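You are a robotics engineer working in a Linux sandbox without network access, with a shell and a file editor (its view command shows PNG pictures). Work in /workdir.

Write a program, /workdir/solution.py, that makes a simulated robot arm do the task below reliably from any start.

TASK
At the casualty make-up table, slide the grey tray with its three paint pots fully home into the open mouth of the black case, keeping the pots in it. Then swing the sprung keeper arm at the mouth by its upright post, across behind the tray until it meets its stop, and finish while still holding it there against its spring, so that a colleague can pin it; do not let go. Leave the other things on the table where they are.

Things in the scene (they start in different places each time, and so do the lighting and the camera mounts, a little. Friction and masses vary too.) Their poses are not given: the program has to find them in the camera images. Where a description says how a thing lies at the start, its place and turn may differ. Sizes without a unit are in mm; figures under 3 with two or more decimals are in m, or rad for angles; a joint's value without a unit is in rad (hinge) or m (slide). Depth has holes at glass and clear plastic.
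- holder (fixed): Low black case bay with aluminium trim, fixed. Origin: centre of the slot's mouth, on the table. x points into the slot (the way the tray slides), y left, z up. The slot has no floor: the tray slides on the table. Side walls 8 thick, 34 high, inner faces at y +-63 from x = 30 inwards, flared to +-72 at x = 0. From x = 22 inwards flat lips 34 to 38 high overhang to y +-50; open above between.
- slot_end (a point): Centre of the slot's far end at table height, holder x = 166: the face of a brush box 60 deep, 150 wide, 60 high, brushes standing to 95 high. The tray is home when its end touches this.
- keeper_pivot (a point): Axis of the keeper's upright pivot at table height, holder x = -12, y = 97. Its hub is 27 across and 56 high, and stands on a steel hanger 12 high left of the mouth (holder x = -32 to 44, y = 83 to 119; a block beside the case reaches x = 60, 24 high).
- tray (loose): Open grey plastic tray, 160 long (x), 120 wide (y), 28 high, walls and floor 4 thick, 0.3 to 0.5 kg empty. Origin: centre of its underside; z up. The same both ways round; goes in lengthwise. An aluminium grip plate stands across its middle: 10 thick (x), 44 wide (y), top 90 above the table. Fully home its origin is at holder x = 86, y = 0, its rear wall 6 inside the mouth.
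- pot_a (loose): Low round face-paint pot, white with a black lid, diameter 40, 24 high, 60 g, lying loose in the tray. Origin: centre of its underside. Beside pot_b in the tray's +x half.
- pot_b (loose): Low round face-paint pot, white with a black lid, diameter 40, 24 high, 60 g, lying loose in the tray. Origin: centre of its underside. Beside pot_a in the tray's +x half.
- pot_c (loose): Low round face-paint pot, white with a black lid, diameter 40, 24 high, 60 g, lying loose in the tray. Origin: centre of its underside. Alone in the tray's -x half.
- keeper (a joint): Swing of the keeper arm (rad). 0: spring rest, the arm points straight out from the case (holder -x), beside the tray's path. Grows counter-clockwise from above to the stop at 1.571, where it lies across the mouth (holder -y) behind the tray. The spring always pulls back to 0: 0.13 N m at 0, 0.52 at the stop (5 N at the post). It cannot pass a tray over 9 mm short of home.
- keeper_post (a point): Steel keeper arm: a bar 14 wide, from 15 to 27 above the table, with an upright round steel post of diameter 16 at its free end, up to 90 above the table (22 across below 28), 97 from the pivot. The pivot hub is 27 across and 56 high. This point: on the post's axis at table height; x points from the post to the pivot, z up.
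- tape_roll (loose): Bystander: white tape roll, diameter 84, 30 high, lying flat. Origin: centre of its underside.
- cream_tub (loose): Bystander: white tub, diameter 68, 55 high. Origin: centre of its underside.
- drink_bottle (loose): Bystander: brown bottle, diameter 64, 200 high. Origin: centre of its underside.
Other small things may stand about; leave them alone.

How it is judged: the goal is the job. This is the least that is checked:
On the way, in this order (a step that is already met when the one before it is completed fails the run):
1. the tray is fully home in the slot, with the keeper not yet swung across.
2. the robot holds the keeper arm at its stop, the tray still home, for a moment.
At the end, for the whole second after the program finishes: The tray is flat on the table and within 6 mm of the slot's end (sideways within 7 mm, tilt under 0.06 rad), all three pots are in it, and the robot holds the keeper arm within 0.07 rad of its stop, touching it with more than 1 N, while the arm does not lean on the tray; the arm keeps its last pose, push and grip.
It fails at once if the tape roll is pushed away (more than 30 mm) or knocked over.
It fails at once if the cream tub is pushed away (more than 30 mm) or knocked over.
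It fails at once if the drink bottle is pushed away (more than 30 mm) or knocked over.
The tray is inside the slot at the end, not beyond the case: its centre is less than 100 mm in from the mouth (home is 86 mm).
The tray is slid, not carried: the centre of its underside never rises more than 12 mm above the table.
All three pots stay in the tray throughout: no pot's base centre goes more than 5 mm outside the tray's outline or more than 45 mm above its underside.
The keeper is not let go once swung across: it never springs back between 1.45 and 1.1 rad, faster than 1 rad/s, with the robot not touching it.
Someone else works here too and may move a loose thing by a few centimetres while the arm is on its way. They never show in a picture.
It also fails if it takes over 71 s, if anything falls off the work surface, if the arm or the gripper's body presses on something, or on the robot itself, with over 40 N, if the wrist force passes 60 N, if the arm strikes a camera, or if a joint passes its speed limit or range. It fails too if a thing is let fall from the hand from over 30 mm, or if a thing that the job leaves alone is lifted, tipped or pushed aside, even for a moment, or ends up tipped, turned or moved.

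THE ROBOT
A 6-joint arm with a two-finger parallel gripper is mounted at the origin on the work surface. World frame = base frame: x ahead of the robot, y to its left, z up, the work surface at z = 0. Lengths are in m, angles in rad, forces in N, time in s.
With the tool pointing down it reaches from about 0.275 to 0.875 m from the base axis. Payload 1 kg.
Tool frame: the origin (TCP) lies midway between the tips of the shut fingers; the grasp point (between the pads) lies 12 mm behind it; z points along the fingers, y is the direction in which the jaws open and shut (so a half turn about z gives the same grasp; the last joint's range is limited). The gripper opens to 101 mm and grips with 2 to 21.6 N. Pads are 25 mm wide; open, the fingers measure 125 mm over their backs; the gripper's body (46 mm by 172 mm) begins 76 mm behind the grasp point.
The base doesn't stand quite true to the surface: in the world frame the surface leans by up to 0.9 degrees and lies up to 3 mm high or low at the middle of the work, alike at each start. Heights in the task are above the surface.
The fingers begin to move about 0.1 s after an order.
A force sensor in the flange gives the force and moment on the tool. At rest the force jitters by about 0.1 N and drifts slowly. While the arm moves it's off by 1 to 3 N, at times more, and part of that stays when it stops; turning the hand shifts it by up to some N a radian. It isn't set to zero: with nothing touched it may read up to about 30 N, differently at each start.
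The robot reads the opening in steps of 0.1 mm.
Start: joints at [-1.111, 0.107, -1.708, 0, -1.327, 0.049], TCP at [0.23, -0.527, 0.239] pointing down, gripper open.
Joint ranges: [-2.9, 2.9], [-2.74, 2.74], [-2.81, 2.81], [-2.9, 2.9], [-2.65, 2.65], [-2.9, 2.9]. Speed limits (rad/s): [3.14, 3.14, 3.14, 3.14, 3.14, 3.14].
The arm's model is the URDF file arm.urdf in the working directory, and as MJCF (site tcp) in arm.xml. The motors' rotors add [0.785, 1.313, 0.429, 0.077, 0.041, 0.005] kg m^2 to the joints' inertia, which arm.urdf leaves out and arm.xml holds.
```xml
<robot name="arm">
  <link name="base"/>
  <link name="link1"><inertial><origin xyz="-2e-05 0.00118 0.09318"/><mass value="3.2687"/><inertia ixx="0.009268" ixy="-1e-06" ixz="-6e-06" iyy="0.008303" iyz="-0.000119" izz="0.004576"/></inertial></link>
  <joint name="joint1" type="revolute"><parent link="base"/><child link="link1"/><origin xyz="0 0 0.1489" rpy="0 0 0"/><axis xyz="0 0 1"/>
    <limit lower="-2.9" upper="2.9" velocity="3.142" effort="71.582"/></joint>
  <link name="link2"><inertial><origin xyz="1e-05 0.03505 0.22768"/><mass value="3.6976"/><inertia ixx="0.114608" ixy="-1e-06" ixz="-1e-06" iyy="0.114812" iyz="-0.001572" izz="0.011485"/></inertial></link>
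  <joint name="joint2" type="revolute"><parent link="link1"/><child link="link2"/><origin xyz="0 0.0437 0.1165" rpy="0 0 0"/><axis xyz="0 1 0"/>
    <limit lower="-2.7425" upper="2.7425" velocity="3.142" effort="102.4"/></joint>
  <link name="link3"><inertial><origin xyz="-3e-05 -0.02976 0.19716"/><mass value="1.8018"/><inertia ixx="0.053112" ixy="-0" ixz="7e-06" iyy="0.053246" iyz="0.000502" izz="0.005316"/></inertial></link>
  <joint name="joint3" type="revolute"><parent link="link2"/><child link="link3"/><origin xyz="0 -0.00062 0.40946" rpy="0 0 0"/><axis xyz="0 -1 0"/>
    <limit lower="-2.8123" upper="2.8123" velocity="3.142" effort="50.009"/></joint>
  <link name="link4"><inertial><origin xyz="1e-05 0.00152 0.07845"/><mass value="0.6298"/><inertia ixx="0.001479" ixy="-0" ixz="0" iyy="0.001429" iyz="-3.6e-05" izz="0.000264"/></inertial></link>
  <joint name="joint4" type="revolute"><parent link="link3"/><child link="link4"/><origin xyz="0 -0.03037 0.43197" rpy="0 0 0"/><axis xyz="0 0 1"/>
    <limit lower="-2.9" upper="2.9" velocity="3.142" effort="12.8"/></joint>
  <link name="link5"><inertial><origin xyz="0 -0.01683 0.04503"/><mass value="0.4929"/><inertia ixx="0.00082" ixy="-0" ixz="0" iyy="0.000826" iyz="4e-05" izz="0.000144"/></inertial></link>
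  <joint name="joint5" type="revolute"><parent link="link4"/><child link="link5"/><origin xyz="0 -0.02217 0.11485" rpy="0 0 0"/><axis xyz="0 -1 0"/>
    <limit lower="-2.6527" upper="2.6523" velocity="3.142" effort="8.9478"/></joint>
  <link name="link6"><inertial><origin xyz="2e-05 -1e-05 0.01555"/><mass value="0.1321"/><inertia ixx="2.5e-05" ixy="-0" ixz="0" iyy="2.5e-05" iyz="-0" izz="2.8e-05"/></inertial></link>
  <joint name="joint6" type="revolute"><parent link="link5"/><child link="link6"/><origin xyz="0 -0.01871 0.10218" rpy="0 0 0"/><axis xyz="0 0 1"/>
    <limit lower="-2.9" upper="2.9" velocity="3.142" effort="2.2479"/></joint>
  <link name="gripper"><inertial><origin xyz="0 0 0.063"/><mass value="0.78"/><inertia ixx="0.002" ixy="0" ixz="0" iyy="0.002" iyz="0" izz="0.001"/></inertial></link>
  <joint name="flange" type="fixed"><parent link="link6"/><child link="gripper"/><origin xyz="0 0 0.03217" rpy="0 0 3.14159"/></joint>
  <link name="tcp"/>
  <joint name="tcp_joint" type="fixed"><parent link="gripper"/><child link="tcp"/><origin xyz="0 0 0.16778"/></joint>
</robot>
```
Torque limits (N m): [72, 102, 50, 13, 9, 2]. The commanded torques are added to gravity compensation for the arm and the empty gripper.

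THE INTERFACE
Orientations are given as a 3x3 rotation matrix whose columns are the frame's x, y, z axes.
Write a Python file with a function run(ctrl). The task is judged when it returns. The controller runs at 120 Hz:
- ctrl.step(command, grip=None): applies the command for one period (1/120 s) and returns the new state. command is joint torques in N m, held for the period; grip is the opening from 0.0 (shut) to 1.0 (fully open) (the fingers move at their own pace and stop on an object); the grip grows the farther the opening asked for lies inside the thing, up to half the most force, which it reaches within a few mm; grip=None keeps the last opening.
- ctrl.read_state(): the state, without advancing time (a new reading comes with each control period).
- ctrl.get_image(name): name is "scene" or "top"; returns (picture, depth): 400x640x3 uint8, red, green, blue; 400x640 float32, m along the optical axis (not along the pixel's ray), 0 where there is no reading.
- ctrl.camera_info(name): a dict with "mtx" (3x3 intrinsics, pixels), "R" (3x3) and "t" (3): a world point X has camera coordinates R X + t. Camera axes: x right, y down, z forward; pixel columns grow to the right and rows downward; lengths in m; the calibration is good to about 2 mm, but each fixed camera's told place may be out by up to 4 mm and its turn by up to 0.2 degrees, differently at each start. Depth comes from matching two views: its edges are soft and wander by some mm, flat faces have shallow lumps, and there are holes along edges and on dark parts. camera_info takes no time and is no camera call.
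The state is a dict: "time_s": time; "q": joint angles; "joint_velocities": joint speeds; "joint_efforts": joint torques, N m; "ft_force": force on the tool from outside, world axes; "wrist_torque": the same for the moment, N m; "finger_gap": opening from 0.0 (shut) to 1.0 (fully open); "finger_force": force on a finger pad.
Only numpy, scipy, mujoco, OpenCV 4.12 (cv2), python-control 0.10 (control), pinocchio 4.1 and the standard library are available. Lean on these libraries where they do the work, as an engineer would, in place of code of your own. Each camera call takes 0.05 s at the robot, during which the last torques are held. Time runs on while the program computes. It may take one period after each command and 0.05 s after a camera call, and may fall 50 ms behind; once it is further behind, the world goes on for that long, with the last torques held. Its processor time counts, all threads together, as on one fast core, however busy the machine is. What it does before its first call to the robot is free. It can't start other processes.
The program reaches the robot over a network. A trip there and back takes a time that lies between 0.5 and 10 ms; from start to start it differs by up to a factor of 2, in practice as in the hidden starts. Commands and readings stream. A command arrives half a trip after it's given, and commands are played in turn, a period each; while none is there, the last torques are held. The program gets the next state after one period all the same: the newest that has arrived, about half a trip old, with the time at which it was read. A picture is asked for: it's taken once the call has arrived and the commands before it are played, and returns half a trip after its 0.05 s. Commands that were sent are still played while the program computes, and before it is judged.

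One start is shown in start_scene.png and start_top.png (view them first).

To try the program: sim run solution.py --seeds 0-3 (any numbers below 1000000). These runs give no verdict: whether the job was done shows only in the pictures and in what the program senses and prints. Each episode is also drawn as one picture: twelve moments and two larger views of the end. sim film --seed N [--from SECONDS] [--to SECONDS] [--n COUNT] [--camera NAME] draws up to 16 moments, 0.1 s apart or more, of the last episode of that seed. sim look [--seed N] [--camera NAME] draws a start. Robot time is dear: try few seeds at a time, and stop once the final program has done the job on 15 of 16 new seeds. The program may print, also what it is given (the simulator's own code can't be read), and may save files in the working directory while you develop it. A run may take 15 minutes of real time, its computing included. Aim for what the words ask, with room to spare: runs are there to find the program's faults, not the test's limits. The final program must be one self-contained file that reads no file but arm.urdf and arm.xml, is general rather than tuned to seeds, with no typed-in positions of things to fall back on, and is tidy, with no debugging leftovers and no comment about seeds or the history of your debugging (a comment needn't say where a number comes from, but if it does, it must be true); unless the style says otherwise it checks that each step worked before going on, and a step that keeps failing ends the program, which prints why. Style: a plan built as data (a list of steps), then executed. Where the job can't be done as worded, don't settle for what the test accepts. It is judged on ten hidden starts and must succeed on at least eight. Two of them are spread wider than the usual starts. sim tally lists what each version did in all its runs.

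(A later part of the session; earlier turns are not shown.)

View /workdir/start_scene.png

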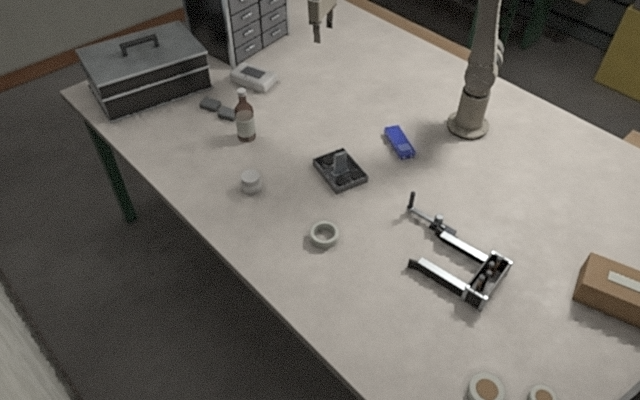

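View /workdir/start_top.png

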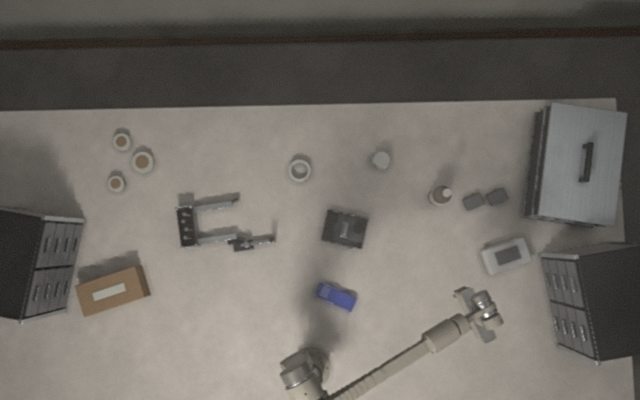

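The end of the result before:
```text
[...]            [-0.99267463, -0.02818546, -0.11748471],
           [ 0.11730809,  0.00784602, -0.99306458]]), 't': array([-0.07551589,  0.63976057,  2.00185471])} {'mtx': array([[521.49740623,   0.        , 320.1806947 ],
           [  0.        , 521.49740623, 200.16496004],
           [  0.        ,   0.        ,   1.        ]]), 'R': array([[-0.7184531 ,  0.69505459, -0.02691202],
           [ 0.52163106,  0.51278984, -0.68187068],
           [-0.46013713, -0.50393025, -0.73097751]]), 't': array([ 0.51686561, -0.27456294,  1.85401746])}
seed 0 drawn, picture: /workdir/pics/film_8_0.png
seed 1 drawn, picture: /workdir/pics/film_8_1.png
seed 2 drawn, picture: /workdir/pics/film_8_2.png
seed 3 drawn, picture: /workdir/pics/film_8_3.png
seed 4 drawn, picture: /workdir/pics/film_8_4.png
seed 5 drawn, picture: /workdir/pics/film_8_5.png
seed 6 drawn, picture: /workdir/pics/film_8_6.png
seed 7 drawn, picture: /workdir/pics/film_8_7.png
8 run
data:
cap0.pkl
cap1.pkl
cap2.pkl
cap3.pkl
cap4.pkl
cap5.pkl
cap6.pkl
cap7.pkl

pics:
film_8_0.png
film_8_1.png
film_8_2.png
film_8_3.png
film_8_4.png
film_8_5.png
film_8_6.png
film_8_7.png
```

```bash
cd /workdir; cat > v.py <<'E'
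import pickle,numpy as np,cv2
D=[pickle.load(open(f'data/cap{i}.pkl','rb')) for i in range(8)]
for n in('top','scene'):
    ims=[d[n][0][0][:,:,::-1] for d in D]
    cv2.imwrite(f'pics/all_{n}.png',np.vstack([np.hstack(ims[i:i+2]) for i in range(0,8,2)]))
def cloud(dep,info):
    K,R,t=info['mtx'],info['R'],info['t']
    v,u=np.mgrid[:400,:640]
    P=np.stack([(u-K[0,2])/K[0,0]*dep,(v-K[1,2])/K[1,1]*dep,dep],-1)
    return (P-t)@R
d=D[0]; rows=[]
for n,(x0,y0) in(('top',(160,150)),('scene',(295,140))):
    h=170 if n=='scene' else 130
    im=np.mean([a[0] for a in d[n]],0).astype(np.uint8)[y0:y0+h,x0:x0+230,::-1]
    dep=d[n][0][1]; z=cloud(dep,d[n+'_info'])[...,2]
    print(np.std(d[n][0][1]-d[n][1][1]), np.median(np.abs(d[n][0][1]-d[n][1][1])),np.std(d[n][0][0].astype(float)-d[n][1][0]))
    c=cv2.applyColorMap(np.clip((z+.02)/.12*255,0,255).astype(np.uint8),cv2.COLORMAP_TURBO); c[dep==0]=0
    rows.append(cv2.resize(np.hstack([im,c[y0:y0+h,x0:x0+230]]),None,fx=4,fy=4,interpolation=cv2.INTER_NEAREST))
cv2.imwrite('pics/z.png',np.vstack(rows))
E
python3 v.py
```

View /workdir/pics/all_top.png

View /workdir/pics/all_scene.png

View /workdir/pics/z.png

View /workdir/pics/film_8_0.png

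```text
0.3136272 0.0067083836 2.3289041194740894
0.43863672 0.0049426556 5.200702932997358
```

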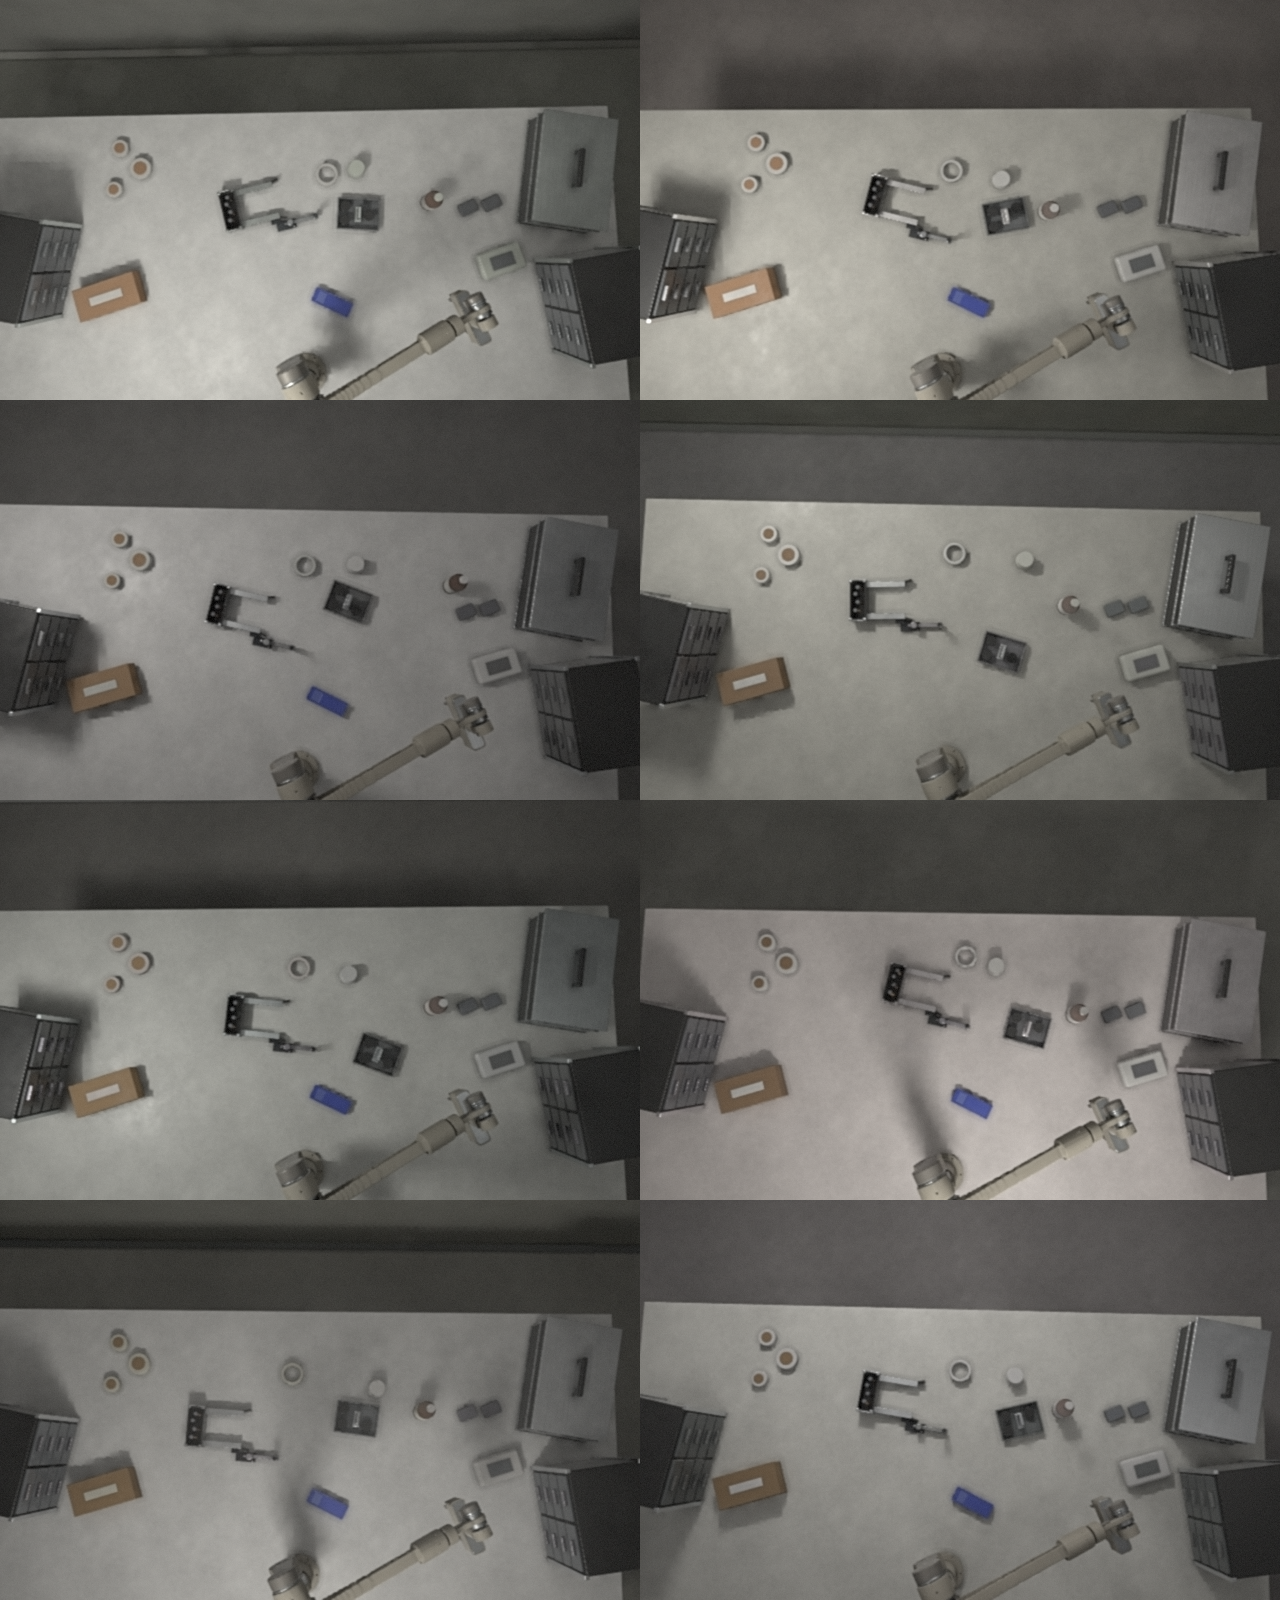

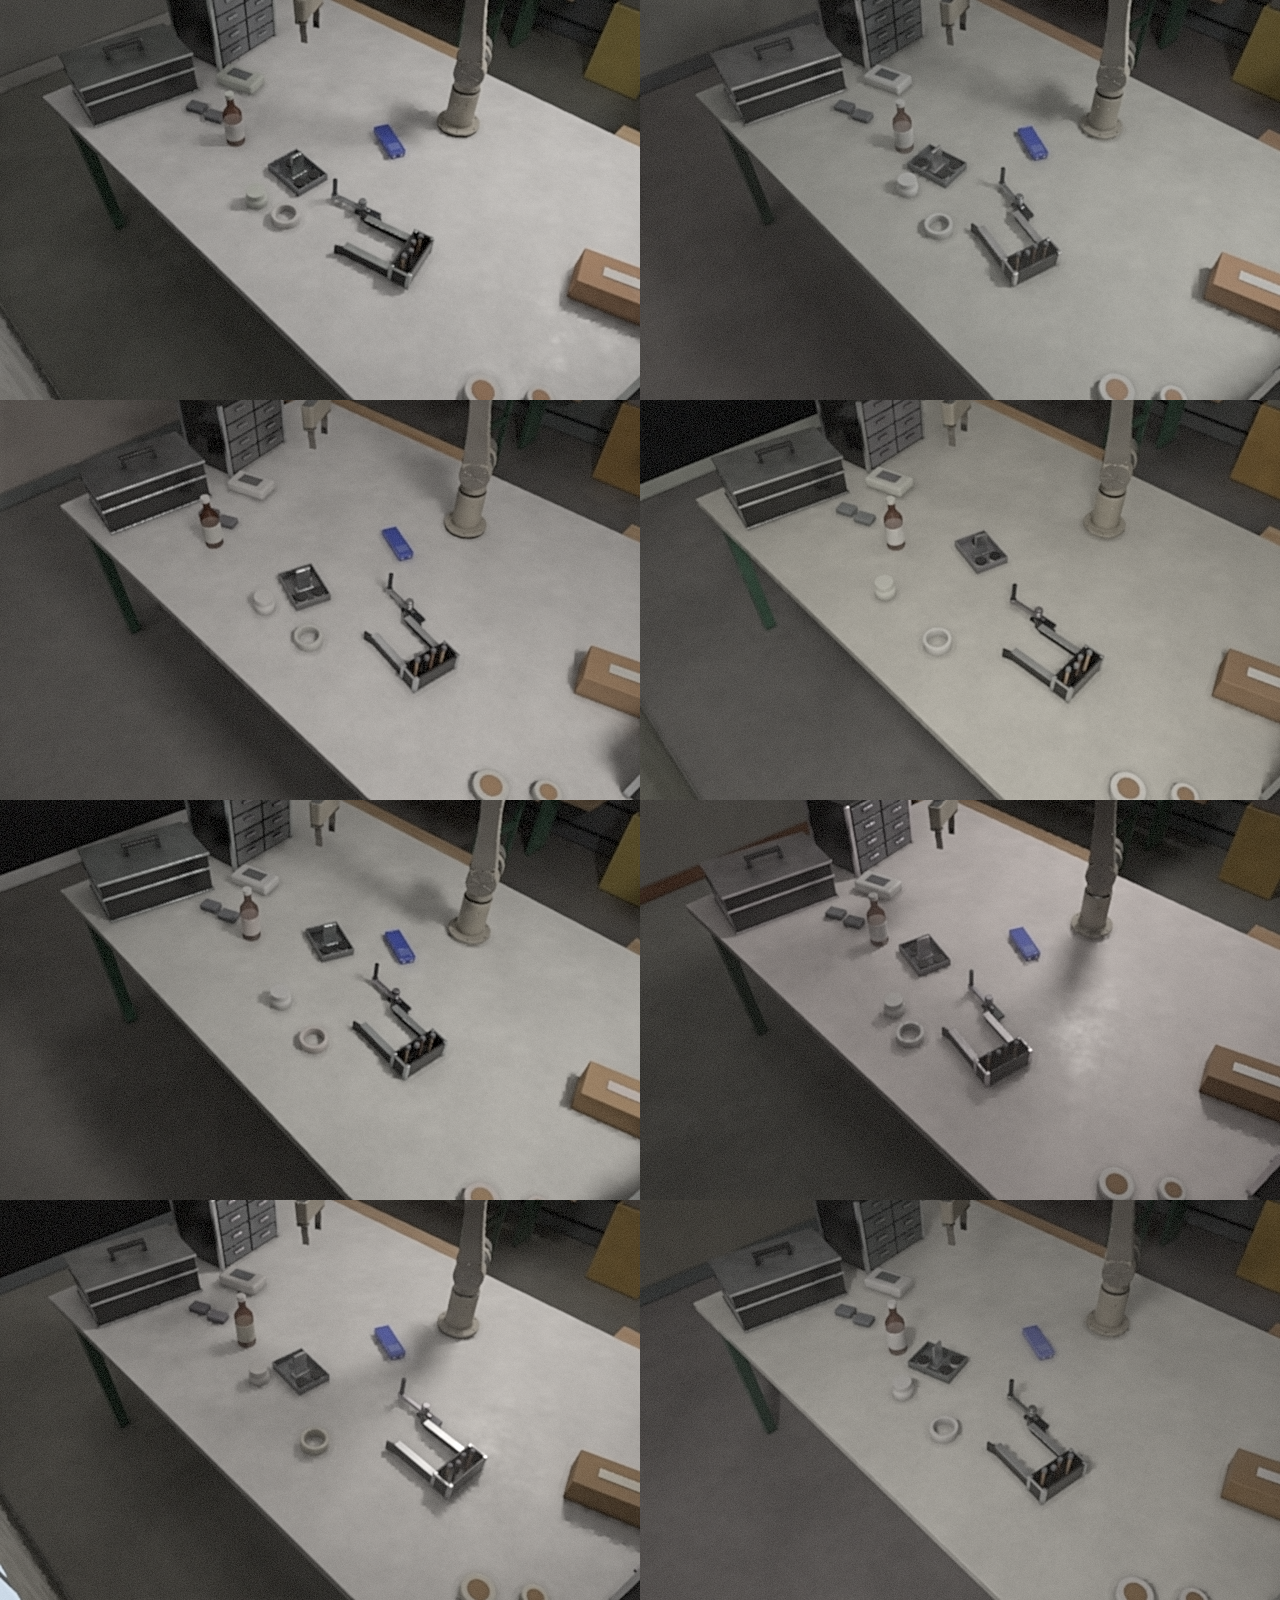

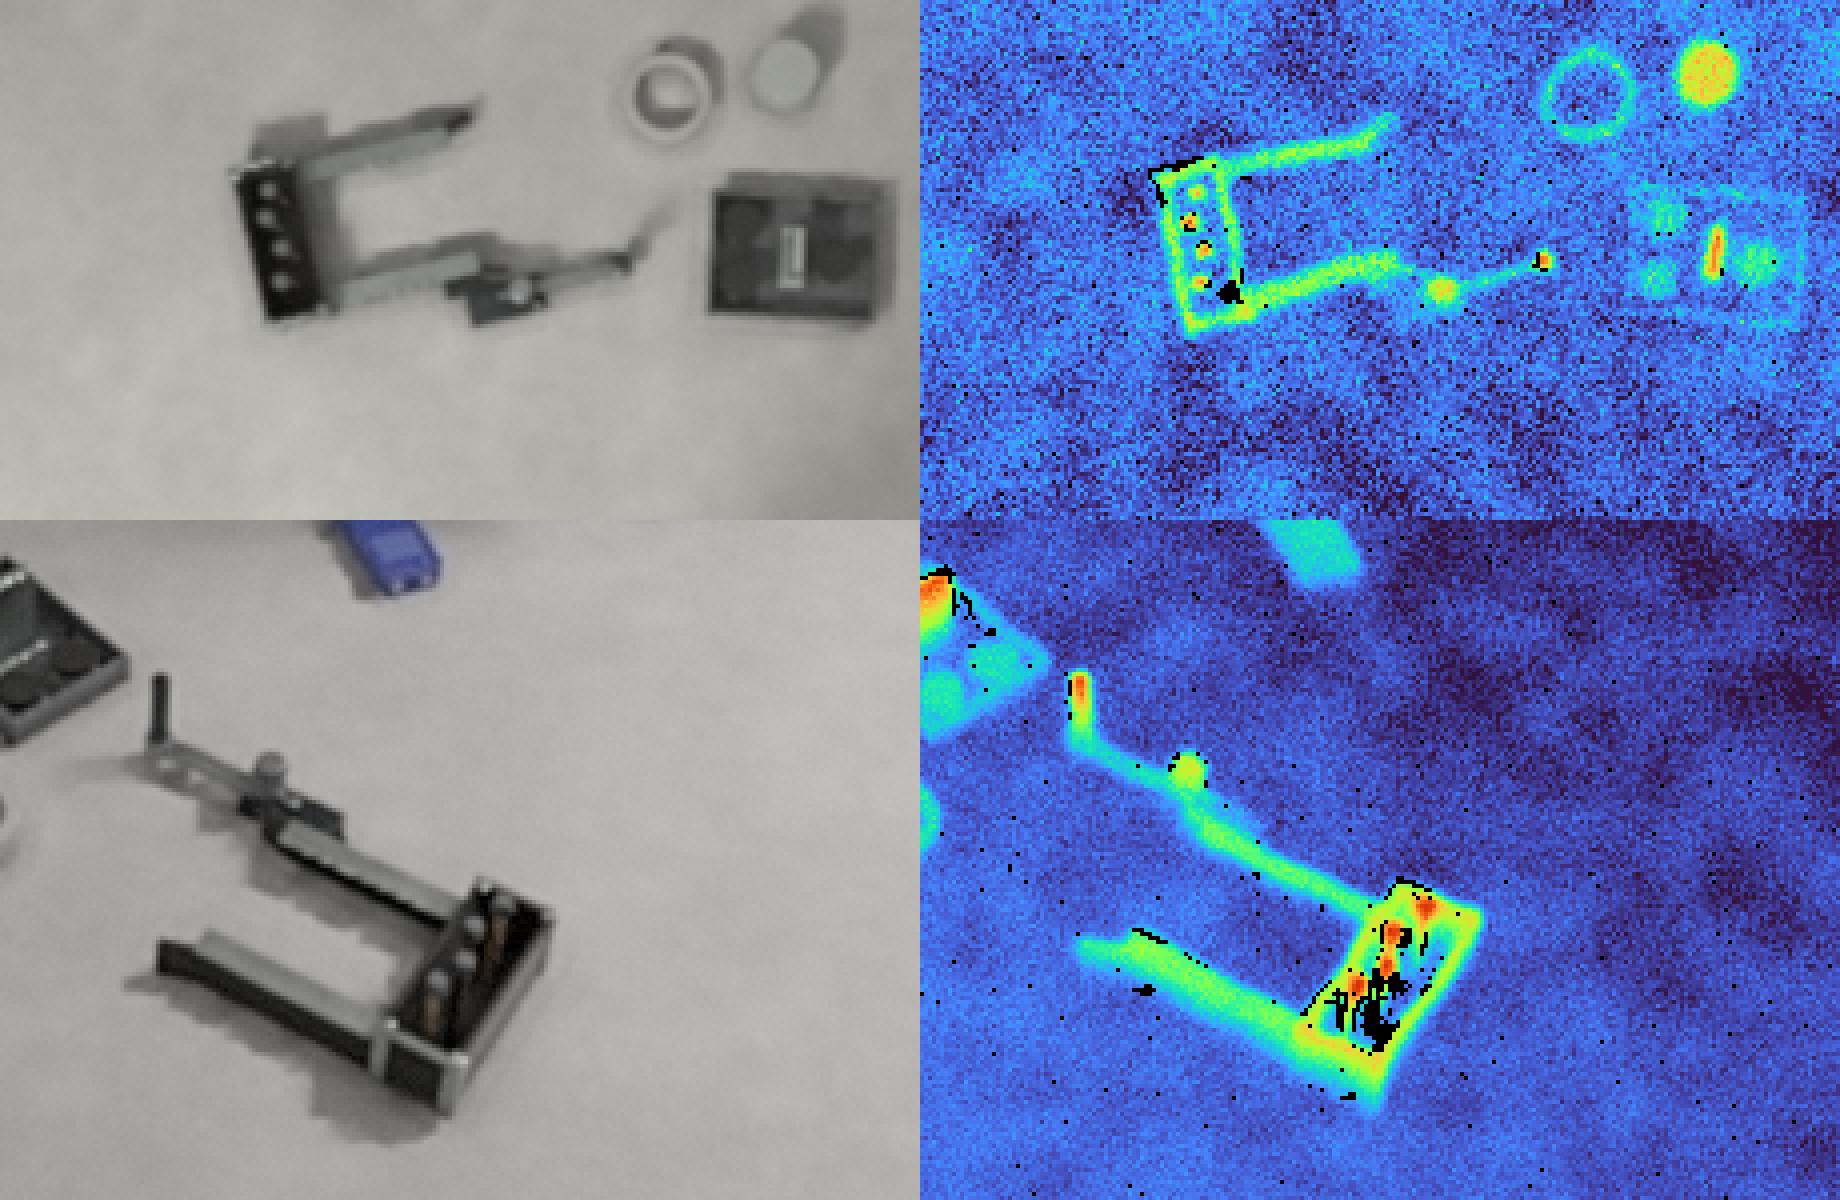

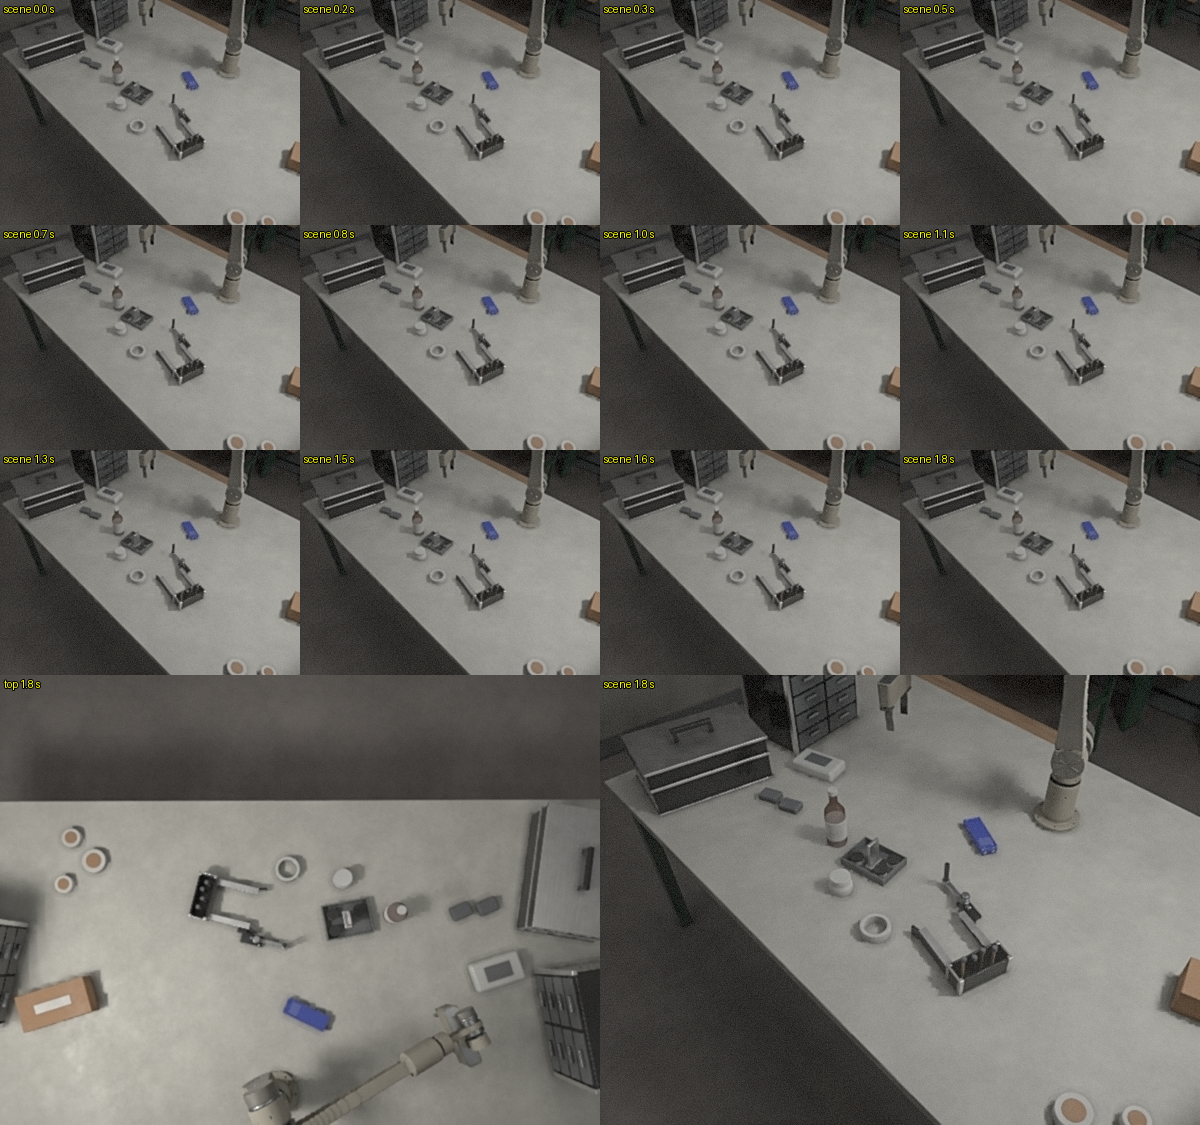

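```bash
cd /workdir; cat > v2.py <<'E'
import pickle,numpy as np,cv2,mujoco
D=[pickle.load(open(f'data/cap{i}.pkl','rb')) for i in range(8)]
m=mujoco.MjModel.from_xml_path('arm.xml');dd=mujoco.MjData(m)
for q in ([-1.111, 0.107, -1.708, 0, -1.327, 0.049],D[0]['s']['q']):
    dd.qpos[:]=q;mujoco.mj_forward(m,dd);print(dd.site_xpos,dd.site_xmat.reshape(3,3).round(3),dd.qfrc_bias)
def cloud(dep,info):
    K,R,t=info['mtx'],info['R'],info['t']
    v,u=np.mgrid[:400,:640]
    P=np.stack([(u-K[0,2])/K[0,0]*dep,(v-K[1,2])/K[1,1]*dep,dep],-1)
    return (P-t)@R
out=[]
for k,d in enumerate(D):
  row=[]
  for n in('top','scene'):
    S=np.array([a[1] for a in d[n]]);c=(S>0).sum(0);dep=S.sum(0)/np.maximum(c,1)
    P=cloud(dep,d[n+'_info']);ok=(c>0)&(P[...,0]>.15)&(P[...,0]<.85)&(abs(P[...,1])<.6)&(abs(P[...,2])<.03)
    X=P[ok];A=np.c_[X[:,0]-.5,X[:,1],np.ones(len(X))];w=np.ones(len(X),bool)
    for i in range(5):
        p=np.linalg.lstsq(A[w],X[w,2],rcond=None)[0];r=X[:,2]-A@p;w=abs(r)<2.5*r[w].std()
    print(k,n,(p*1000).round(1),r[w].std().round(4),(-d[n+'_info']['R'].T@d[n+'_info']['t']).round(3))
    z=P[...,2]-((P[...,0]-.5)*p[0]+P[...,1]*p[1]+p[2])
    im=cv2.applyColorMap(np.clip((z+.02)/.12*255,0,255).astype(np.uint8),cv2.COLORMAP_TURBO); im[c==0]=0
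    row.append(cv2.resize(im[100:330,160:520] if n=='top' else im[70:300,170:530],None,fx=2.5,fy=2.5,interpolation=cv2.INTER_NEAREST))
  out.append(np.hstack(row))
cv2.imwrite('pics/z.png',np.vstack(out[:3]))
rows=[]
for d in D[:4]:
  rows.append(np.hstack([cv2.resize((np.mean([a[0] for a in d[n]],0)*1.3).clip(0,255).astype(np.uint8)[y:y+150,x:x+220,::-1],None,fx=4,fy=4,interpolation=cv2.INTER_CUBIC) for n,x,y in (('top',200,140),('scene',250,135))]))
cv2.imwrite('pics/c.png',np.vstack(rows[:3]))
E
python3 v2.py
```

View /workdir/pics/z.png

View /workdir/pics/c.png

```text
[[ 0.22956654 -0.52706751  0.23817614]] [[ 0.399 -0.917 -0.   ]
 [-0.917 -0.399  0.   ]
 [-0.     0.    -1.   ]] [ 0.00000000e+00 -1.62822471e+01  1.37540687e+01 -5.28811729e-01
 -7.92489673e-04  4.75535412e-09]
[[ 0.22761609 -0.52126715  0.22596213]] [[ 0.399 -0.917 -0.008]
 [-0.917 -0.399  0.021]
 [-0.022 -0.001 -1.   ]] [ 0.00000000e+00 -1.63719141e+01  1.36328515e+01 -5.21138376e-01
 -4.19452101e-02  3.27203897e-07]
0 top [11.4  1.7 -6.3] 0.0038 [ 0.405 -0.065  2.079]
0 scene [13.8  0.7 -9.3] 0.002 [1.375 0.713 1.183]
1 top [12.4 -0.7 -7.4] 0.0037 [ 0.42  -0.075  2.057]
1 scene [9.3 1.  0.8] 0.002 [1.372 0.735 1.22 ]
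2 top [15.9 -0.4  4.7] 0.0037 [ 0.415 -0.047  2.082]
2 scene [ 13.7   2.5 -10.4] 0.002 [1.393 0.739 1.208]
3 top [11.7 -2.8  1.2] 0.0038 [ 0.428 -0.064  2.084]
3 scene [14.7 -2.7 -7.8] 0.002 [1.391 0.723 1.209]
4 top [10.9 -1.1 -5.7] 0.0037 [ 0.414 -0.052  2.071]
4 scene [10.6 -1.7 -1.7] 0.002 [1.378 0.721 1.207]
5 top [11.4 -2.4 -1.6] 0.0038 [ 0.406 -0.078  2.084]
5 scene [11.   0.2  0.2] 0.002 [1.389 0.749 1.207]
6 top [12.9 -5.3 -1.2] 0.0038 [ 0.442 -0.079  2.072]
6 scene [13.7 -0.7 -7.4] 0.0019 [1.374 0.727 1.213]
7 top [15.5 -2.6 -4.3] 0.0036 [ 0.402 -0.073  2.063]
7 scene [ 9.6 -0.4 -6.1] 0.0019 [1.368 0.716 1.182]
```

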